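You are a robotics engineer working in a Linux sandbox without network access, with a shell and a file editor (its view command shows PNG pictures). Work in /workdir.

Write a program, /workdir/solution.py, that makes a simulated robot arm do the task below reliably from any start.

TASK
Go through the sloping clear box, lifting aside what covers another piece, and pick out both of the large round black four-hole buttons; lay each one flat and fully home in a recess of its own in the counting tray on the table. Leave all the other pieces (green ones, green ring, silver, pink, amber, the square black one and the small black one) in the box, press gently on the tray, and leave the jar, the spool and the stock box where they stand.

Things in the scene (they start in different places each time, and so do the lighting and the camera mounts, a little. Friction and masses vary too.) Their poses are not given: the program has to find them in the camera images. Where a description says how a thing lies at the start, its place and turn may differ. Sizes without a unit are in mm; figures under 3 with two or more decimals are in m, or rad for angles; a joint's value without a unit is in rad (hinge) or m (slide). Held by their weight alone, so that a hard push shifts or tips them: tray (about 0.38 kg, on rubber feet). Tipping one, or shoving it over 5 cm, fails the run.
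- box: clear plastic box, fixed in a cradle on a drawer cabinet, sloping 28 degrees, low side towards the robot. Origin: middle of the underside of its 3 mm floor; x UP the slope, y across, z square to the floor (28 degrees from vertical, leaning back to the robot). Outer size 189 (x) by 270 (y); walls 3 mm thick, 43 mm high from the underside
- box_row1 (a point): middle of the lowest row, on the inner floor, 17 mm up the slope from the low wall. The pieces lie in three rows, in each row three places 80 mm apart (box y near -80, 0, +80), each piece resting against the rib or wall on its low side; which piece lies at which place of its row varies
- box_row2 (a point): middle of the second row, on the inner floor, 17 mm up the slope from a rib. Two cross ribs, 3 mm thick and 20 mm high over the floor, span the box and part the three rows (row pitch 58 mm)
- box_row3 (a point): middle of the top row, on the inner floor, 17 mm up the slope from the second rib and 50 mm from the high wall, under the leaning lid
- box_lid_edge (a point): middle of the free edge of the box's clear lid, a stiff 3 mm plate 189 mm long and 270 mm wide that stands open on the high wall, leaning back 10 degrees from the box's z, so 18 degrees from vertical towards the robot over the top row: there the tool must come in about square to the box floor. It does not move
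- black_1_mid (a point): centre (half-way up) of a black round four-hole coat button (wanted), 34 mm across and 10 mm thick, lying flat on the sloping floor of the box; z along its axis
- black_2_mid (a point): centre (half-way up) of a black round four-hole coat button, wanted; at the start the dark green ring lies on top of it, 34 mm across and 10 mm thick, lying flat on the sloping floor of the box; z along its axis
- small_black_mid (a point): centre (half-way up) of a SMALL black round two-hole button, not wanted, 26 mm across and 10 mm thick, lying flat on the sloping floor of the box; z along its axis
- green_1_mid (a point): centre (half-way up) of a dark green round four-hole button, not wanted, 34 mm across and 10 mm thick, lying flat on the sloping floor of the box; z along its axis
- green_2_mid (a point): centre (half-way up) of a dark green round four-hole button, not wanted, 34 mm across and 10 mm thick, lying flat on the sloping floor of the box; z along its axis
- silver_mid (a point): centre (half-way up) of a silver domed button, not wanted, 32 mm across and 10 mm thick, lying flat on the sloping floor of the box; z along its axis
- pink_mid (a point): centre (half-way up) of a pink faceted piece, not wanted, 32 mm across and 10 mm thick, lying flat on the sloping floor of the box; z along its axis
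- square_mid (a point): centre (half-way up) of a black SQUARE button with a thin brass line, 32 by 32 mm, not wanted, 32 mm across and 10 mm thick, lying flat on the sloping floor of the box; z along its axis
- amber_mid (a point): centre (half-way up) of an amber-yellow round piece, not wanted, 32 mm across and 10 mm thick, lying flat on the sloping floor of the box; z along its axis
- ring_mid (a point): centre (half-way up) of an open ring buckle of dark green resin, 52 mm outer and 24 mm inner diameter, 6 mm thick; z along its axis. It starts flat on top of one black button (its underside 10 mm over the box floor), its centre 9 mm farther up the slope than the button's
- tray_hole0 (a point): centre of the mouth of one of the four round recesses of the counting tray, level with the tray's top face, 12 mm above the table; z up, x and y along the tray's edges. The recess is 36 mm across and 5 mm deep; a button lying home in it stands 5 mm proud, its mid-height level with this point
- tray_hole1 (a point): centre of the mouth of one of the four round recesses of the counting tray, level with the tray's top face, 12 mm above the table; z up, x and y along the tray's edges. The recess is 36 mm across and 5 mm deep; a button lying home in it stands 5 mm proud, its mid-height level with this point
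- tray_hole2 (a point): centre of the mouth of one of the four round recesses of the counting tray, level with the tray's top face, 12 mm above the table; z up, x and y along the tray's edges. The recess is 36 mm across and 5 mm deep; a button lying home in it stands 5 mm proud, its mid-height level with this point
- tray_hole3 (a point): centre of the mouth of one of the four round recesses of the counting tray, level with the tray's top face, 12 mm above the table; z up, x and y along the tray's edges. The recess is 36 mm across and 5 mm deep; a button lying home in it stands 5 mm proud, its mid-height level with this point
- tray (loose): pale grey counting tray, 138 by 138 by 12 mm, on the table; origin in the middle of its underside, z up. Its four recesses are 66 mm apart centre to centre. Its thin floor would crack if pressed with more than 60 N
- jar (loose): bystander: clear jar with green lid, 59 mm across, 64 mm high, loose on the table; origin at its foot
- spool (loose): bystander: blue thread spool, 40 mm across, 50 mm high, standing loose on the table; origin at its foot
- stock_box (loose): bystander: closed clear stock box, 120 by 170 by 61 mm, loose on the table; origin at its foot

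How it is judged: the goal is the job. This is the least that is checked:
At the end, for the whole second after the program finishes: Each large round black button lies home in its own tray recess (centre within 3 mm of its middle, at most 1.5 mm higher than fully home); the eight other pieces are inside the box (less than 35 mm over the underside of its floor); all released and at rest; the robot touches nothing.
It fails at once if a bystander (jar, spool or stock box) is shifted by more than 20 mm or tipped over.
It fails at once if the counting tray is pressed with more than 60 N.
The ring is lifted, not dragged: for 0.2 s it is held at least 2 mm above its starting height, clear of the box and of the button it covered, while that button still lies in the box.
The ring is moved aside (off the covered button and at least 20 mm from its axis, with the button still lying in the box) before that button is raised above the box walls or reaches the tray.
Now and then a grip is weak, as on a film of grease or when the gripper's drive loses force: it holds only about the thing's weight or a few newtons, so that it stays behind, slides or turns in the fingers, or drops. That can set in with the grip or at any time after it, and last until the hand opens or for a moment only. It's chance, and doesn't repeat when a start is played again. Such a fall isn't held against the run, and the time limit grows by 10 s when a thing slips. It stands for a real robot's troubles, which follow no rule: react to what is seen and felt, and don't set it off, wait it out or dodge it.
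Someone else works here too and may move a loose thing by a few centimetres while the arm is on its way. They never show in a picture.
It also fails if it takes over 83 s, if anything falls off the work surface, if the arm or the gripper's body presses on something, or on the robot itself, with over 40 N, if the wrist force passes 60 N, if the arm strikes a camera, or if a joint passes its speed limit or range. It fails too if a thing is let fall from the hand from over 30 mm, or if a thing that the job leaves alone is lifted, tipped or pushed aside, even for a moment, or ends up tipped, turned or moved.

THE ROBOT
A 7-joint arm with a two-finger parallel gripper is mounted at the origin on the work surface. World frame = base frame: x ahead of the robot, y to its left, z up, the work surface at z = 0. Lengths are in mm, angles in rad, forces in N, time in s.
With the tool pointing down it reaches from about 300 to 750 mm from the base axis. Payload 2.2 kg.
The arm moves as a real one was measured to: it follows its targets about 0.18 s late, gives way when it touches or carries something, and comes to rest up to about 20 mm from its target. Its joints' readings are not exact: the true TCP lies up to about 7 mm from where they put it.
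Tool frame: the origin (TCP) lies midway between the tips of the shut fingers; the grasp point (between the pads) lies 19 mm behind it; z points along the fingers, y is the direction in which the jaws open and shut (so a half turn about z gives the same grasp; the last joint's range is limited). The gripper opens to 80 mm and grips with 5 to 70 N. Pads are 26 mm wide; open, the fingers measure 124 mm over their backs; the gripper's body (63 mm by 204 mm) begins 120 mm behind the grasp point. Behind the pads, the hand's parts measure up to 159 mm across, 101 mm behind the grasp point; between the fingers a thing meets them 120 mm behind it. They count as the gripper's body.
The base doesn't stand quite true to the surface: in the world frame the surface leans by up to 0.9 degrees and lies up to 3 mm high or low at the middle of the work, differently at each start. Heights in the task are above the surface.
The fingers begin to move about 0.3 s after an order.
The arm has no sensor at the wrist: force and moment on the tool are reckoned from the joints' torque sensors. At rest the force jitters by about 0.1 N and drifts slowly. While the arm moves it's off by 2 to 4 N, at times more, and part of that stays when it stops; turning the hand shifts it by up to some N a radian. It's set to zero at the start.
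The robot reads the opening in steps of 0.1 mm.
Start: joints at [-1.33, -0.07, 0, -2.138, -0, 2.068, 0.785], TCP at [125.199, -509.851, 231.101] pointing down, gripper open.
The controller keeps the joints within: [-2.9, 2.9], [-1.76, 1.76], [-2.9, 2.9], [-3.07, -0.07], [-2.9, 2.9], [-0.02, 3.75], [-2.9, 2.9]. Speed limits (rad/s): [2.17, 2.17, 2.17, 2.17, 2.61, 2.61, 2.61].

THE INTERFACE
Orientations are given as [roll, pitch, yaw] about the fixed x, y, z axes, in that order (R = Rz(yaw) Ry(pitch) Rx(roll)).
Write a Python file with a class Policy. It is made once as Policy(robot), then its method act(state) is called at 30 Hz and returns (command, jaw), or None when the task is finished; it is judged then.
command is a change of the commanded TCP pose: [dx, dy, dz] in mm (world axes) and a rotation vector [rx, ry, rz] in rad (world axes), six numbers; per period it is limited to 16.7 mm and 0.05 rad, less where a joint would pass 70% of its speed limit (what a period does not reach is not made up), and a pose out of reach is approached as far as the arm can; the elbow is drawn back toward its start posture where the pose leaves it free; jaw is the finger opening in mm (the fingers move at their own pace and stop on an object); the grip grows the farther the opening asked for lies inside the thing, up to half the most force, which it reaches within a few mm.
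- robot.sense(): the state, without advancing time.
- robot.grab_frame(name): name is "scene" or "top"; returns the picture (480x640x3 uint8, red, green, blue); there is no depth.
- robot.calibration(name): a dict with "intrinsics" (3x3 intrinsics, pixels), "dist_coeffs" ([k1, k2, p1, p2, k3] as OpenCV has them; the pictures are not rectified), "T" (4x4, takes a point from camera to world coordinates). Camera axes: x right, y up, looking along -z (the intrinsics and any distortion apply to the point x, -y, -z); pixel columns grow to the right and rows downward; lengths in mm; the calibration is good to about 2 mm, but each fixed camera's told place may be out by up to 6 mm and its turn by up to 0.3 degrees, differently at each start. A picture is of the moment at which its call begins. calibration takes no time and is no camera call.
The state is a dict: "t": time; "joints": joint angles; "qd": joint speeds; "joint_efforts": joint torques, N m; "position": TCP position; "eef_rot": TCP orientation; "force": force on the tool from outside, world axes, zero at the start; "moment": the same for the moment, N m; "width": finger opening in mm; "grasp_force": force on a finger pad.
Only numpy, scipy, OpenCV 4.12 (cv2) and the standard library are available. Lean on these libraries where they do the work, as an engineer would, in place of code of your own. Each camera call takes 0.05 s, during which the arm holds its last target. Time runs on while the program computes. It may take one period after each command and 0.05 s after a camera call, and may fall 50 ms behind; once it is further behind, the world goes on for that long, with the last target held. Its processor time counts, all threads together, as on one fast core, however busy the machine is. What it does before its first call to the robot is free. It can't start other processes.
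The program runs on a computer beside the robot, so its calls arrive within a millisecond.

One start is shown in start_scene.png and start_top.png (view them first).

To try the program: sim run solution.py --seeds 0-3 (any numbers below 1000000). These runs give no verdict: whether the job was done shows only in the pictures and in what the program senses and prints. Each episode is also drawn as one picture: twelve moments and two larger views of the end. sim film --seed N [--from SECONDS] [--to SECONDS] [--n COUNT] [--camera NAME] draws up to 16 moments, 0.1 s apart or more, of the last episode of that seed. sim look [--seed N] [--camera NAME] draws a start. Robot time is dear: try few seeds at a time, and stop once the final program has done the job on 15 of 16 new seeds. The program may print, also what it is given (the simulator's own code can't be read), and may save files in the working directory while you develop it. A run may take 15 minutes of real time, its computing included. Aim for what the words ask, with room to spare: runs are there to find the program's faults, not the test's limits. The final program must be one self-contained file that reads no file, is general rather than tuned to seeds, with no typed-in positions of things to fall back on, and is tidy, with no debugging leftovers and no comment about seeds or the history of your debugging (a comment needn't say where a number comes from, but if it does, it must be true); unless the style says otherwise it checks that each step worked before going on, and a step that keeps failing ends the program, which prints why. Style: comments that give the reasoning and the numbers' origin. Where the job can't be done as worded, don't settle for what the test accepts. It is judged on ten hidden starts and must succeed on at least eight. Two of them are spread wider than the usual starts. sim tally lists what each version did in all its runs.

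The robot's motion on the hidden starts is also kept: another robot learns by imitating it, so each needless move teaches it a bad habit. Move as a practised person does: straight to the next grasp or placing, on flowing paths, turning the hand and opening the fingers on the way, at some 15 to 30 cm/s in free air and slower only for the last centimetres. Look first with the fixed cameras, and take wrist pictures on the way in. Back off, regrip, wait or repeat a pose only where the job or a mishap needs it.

View /workdir/start_scene.png

View /workdir/start_top.png

```bash
cd /workdir; ls -la; sim --help; sim run --help; sim look --help; sim film --help; nproc; python3 -V
```

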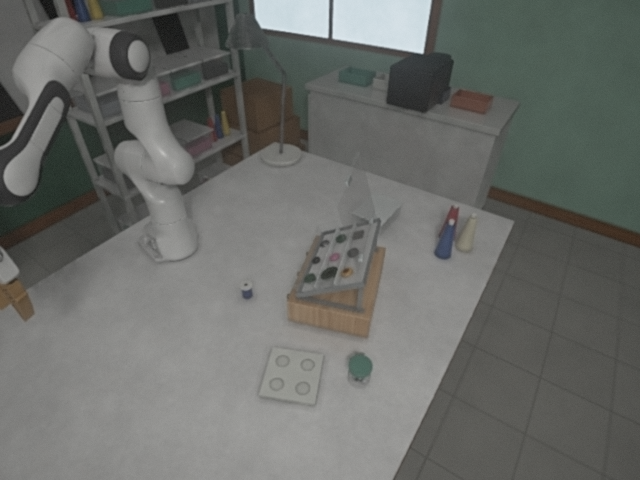

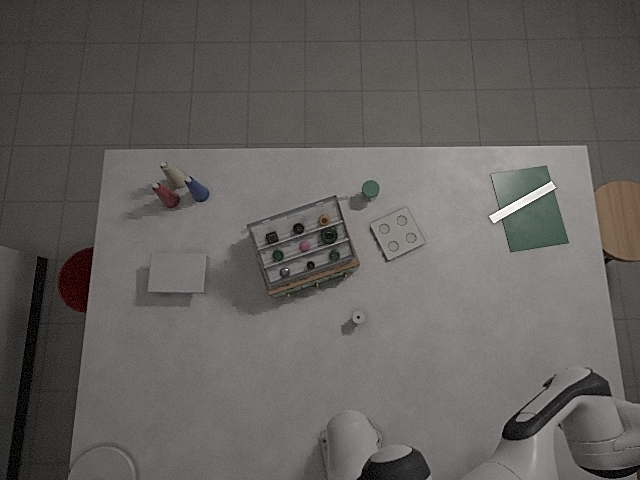

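```text
total 796
drwxr-xr-x  3 agent agent   4096 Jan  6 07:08 .
drwxr-xr-x 23 root  root    4096 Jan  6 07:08 ..
drwxr-xr-x  2 agent agent   4096 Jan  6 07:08 pics
-rw-r--r--  1 agent agent 353757 Jan  1  1970 start_scene.png
-rw-r--r--  1 agent agent 443633 Jan  1  1970 start_top.png
usage: sim [-h] {run,look,film,tally} ...

positional arguments:
  {run,look,film,tally}

options:
  -h, --help            show this help message and exit
usage: sim run [-h] [--seeds SEEDS] [--film] program

positional arguments:
  program

options:
  -h, --help     show this help message and exit
  --seeds SEEDS
  --film
usage: sim look [-h] [--seed SEED] [--camera CAMERA]

options:
  -h, --help       show this help message and exit
  --seed SEED
  --camera CAMERA
usage: sim film [-h] [--seed SEED] [--from START] [--to STOP] [--n N]
                [--camera CAMERA]

options:
  -h, --help       show this help message and exit
  --seed SEED
  --from START
  --to STOP
  --n N
  --camera CAMERA
4
Python 3.13.15
```

```bash
cd /workdir; mkdir -p dev data; cat > dev/grab.py <<'E'
import numpy as np, cv2, pickle, os, glob
class Policy:
    def __init__(s, robot):
        s.r=robot
        d={'state':robot.sense()}
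        for n in ('scene','top'):
            d[n]=[robot.grab_frame(n) for _ in range(6)]
            d[n+'_cal']=robot.calibration(n)
            print(n,d[n+'_cal'])
        print(d['state'], dir(robot))
        k=len(glob.glob('/workdir/data/start*.pkl'))
        pickle.dump(d,open('/workdir/data/start%d.pkl'%k,'wb'))
    def act(s,st): return None
E
time sim run dev/grab.py --seeds 0; ls data pics; sim tally
```

```text
seed 0: ran (1.9 s)
  peaks (forces smoothed over 0.04 s; joint_speed as a share of its limit): {'wrist_N': 0.07, 'joint_speed': 0.0}
  printed:
    scene {'intrinsics': array([[384.45429158,   0.        , 315.58930441],
           [  0.        , 384.45429158, 241.33132294],
           [  0.        ,   0.        ,   1.        ]]), 'dist_coeffs': array([-0.06180059,  0.        ,  0.        ,  0.        ,  0.        ]), 'T': array([[ 8.17472784e-01, -3.83122384e-01,  4.30064514e-01,
             9.74902338e+02],
           [ 5.75941143e-01,  5.36636391e-01, -6.16695374e-01,
            -5.70974657e+02],
           [ 5.48153279e-03,  7.51823532e-01,  6.59341588e-01,
             9.10561359e+02],
           [ 0.00000000e+00,  0.00000000e+00,  0.00000000e+00,
             1.00000000e+00]])}
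    top {'intrinsics': array([[421.02954779,   0.        , 324.24118292],
           [  0.        , 421.02954779, 244.60335201],
           [  0.        ,   0.        ,   1.        ]]), 'dist_coeffs': array([0.00512049, 0.        , 0.        , 0.        , 0.        ]), 'T': array([[-2.54591444e-02,  9.77694517e-01, -2.08483243e-01,
             3.10554568e+02],
           [-9.99620331e-01, -2.70961430e-02, -4.99930897e-03,
             3.70131592e+01],
           [-1.05368887e-02,  2.08276810e-01,  9.78013162e-01,
             1.36112437e+03],
           [ 0.00000000e+00,  0.00000000e+00,  0.00000000e+00,
             1.00000000e+00]])}
    {'t': 0.0, 'joints': array([-1.33000493e+00, -6.90673177e-02,  9.68071762e-06, -2.13939241e+00,
            2.95528938e-08,  2.06779904e+00,  7.85009546e-01]), 'qd': array([-7.61984679e-04, -3.35058428e-04, -6.28054728e-04, -3.52479971e-04,
            3.60862067e-04,  9.62820298e-04,  9.07170668e-05]), 'joint_efforts': array([ -0.0678965 , -27.90568207,  -0.10346084,  23.01098798,
             0.56606329,   2.50204175,   0.02805507]), 'position': array([ 125.03608723, -509.17554685,  229.89743034]), 'eef_rot': array([ 3.14159199e+00,  2.52605126e-03, -1.33000483e+00]), 'force': array([0., 0., 0.]), 'moment': array([-0.00302872, -0.00195909, -0.00455567]), 'grasp_force': 0.0, 'width': 80.46499999999999} ['IKError', '__class__', '__delattr__', '__dict__', '__dir__', '__doc__', '__eq__', '__format__', '__ge__', '__getattribute__', '__getstate__', '__gt__', '__hash__', '__init__', '__init_subclass__', '__le__', '__lt__', '__module__', '__ne__', '__new__', '__reduce__', '__reduce_ex__', '__repr__', '__setattr__', '__sizeof__', '__str__', '__subclasshook__', '__weakref__', 'calibration', 'grab_frame', 'sense']
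1 run
data:
start0.pkl

pics:
version 1, dev/grab.py: 1 runs, on seeds 0; peak wrist force 0 N, highest fall 0 mm, largest shift of a thing to be left alone 0 mm
The program as it stands hasn't run.

real	0m5.045s
user	0m0.029s
sys	0m0.000s
```

```bash
cd /workdir; sed -i '/print/d' dev/grab.py; for s in 1 2 3 4 5 6 7; do sim run dev/grab.py --seeds $s | head -1; done; sim look --seed 3; ls pics data; cat > dev/view.py <<'E'
import pickle,numpy as np,cv2,sys
def proj(cal,P):
    P=np.atleast_2d(P).astype(float);T=np.linalg.inv(cal['T']);p=P@T[:3,:3].T+T[:3,3];p=p*[1,-1,-1]
    return cv2.projectPoints(p,np.zeros(3),np.zeros(3),cal['intrinsics'],cal['dist_coeffs'])[0][:,0]
for n in('top','scene'):
  ims=[]
  for k in range(8):
    d=pickle.load(open(f'data/start{k}.pkl','rb'))
    ims.append(d[n][0]); print(k,n,d[n+'_cal']['T'][:3,3].round(),d[n+'_cal']['intrinsics'][0,0].round(),d[n+'_cal']['dist_coeffs'][0])
  cv2.imwrite(f'dev/all_{n}.png',np.vstack([np.hstack(ims[i:i+3]) if i<6 else np.hstack(ims[6:]+[ims[0]*0]) for i in (0,3,6)])[...,::-1])
E
python3 dev/view.py
```

View /workdir/dev/all_top.png

View /workdir/dev/all_scene.png

```text
seed 1: ran (1.9 s)
seed 2: ran (1.9 s)
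seed 3: ran (1.9 s)
seed 4: ran (1.9 s)
seed 5: ran (1.9 s)
seed 6: ran (1.9 s)
seed 7: ran (1.9 s)
picture: /workdir/pics/look_1.png
data:
start0.pkl
start1.pkl
start2.pkl
start3.pkl
start4.pkl
start5.pkl
start6.pkl
start7.pkl

pics:
look_1.png
0 top [ 311.   37. 1361.] 421.0 0.005120485500329765
1 top [ 309.   60. 1383.] 421.0 0.005120485500329765
2 top [ 299.   61. 1386.] 421.0 0.005120485500329765
3 top [ 297.   53. 1380.] 421.0 0.005120485500329765
4 top [ 307.   50. 1386.] 421.0 0.005120485500329765
5 top [ 304.   52. 1369.] 421.0 0.005120485500329765
6 top [ 345.   40. 1377.] 421.0 0.005120485500329765
7 top [ 281.   33. 1362.] 421.0 0.005120485500329765
0 scene [ 975. -571.  911.] 384.0 -0.06180058879004481
1 scene [ 989. -586.  871.] 384.0 -0.06180058879004481
2 scene [ 991. -565.  892.] 384.0 -0.06180058879004481
3 scene [ 980. -577.  902.] 384.0 -0.06180058879004481
4 scene [ 998. -545.  901.] 384.0 -0.06180058879004481
5 scene [ 981. -588.  891.] 384.0 -0.06180058879004481
6 scene [ 986. -573.  902.] 384.0 -0.06180058879004481
7 scene [ 961. -589.  872.] 384.0 -0.06180058879004481
```

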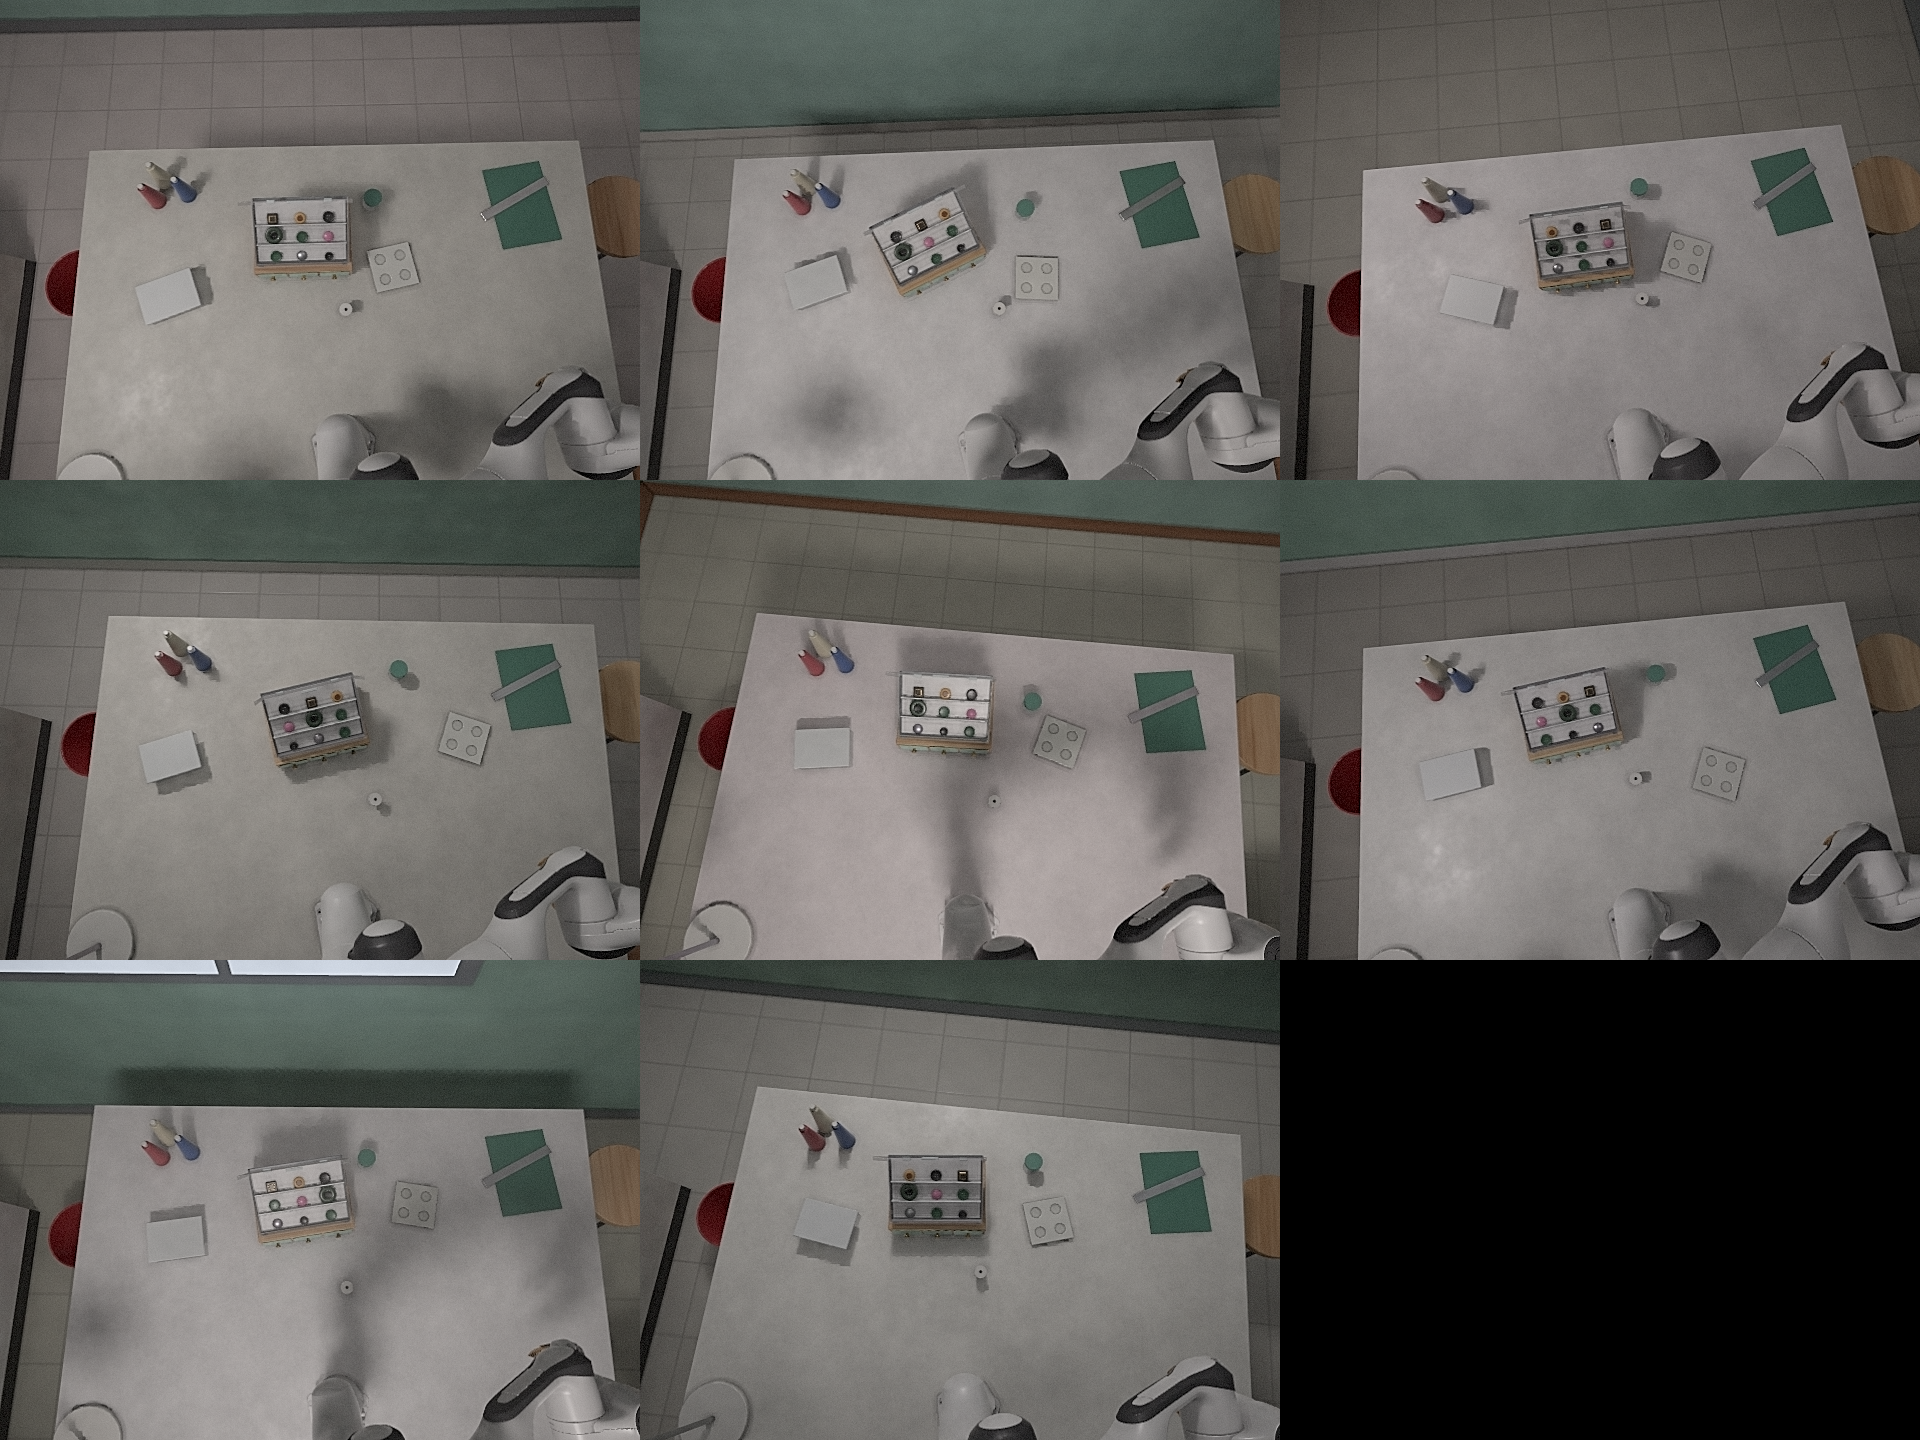

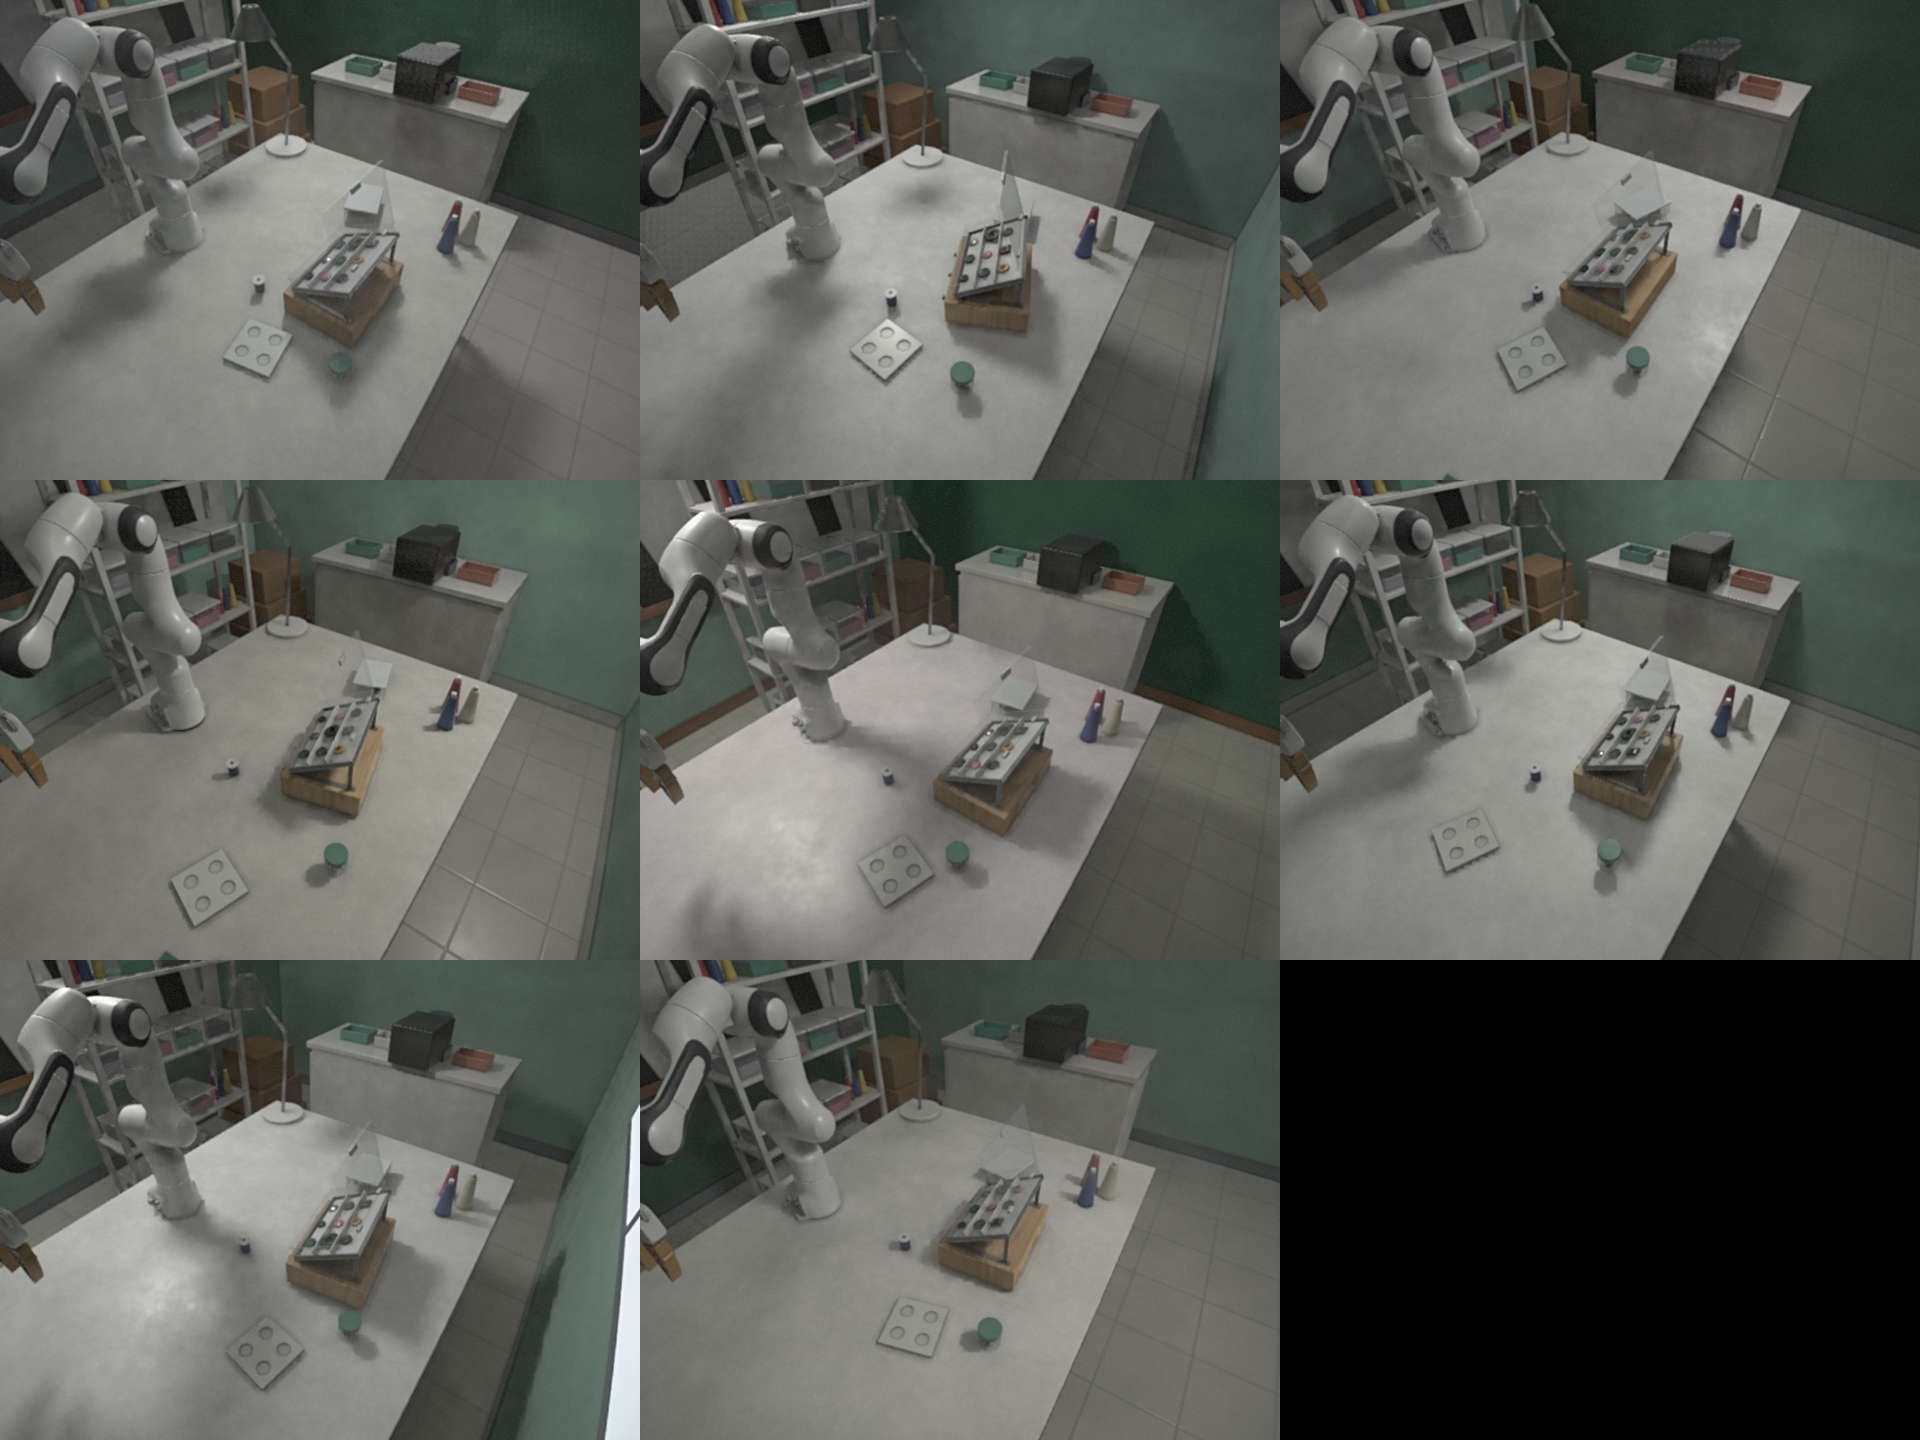

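```bash
cd /workdir; cat > dev/zoom.py <<'E'
import pickle,numpy as np,cv2,sys
c={'top':[(302,235),(290,242),(300,247),(315,238),(305,230),(288,235),(302,240),(298,235)],'scene':[(345,270),(350,265),(340,268),(335,270),(355,280),(348,272),(340,275),(352,262)]}
for n in c:
  ims=[]
  for k in range(8):
    d=pickle.load(open(f'data/start{k}.pkl','rb'))
    im=np.mean(d[n],0); x,y=c[n][k]
    im=im[y-70:y+70,x-70:x+70]; im=np.clip(im*1.3,0,255).astype(np.uint8)
    ims.append(cv2.resize(im,(640,640),interpolation=cv2.INTER_CUBIC))
    if k==0: print(n,np.std(np.array(d[n],float),0).mean())
  cv2.imwrite(f'dev/z_{n}.png',np.vstack([np.hstack(ims[i:i+3]) for i in (0,4)])[...,::-1])
E
python3 dev/zoom.py
```

View /workdir/dev/z_top.png

View /workdir/dev/z_scene.png

```text
top 2.6222055475486887
scene 1.4318676733856202
```

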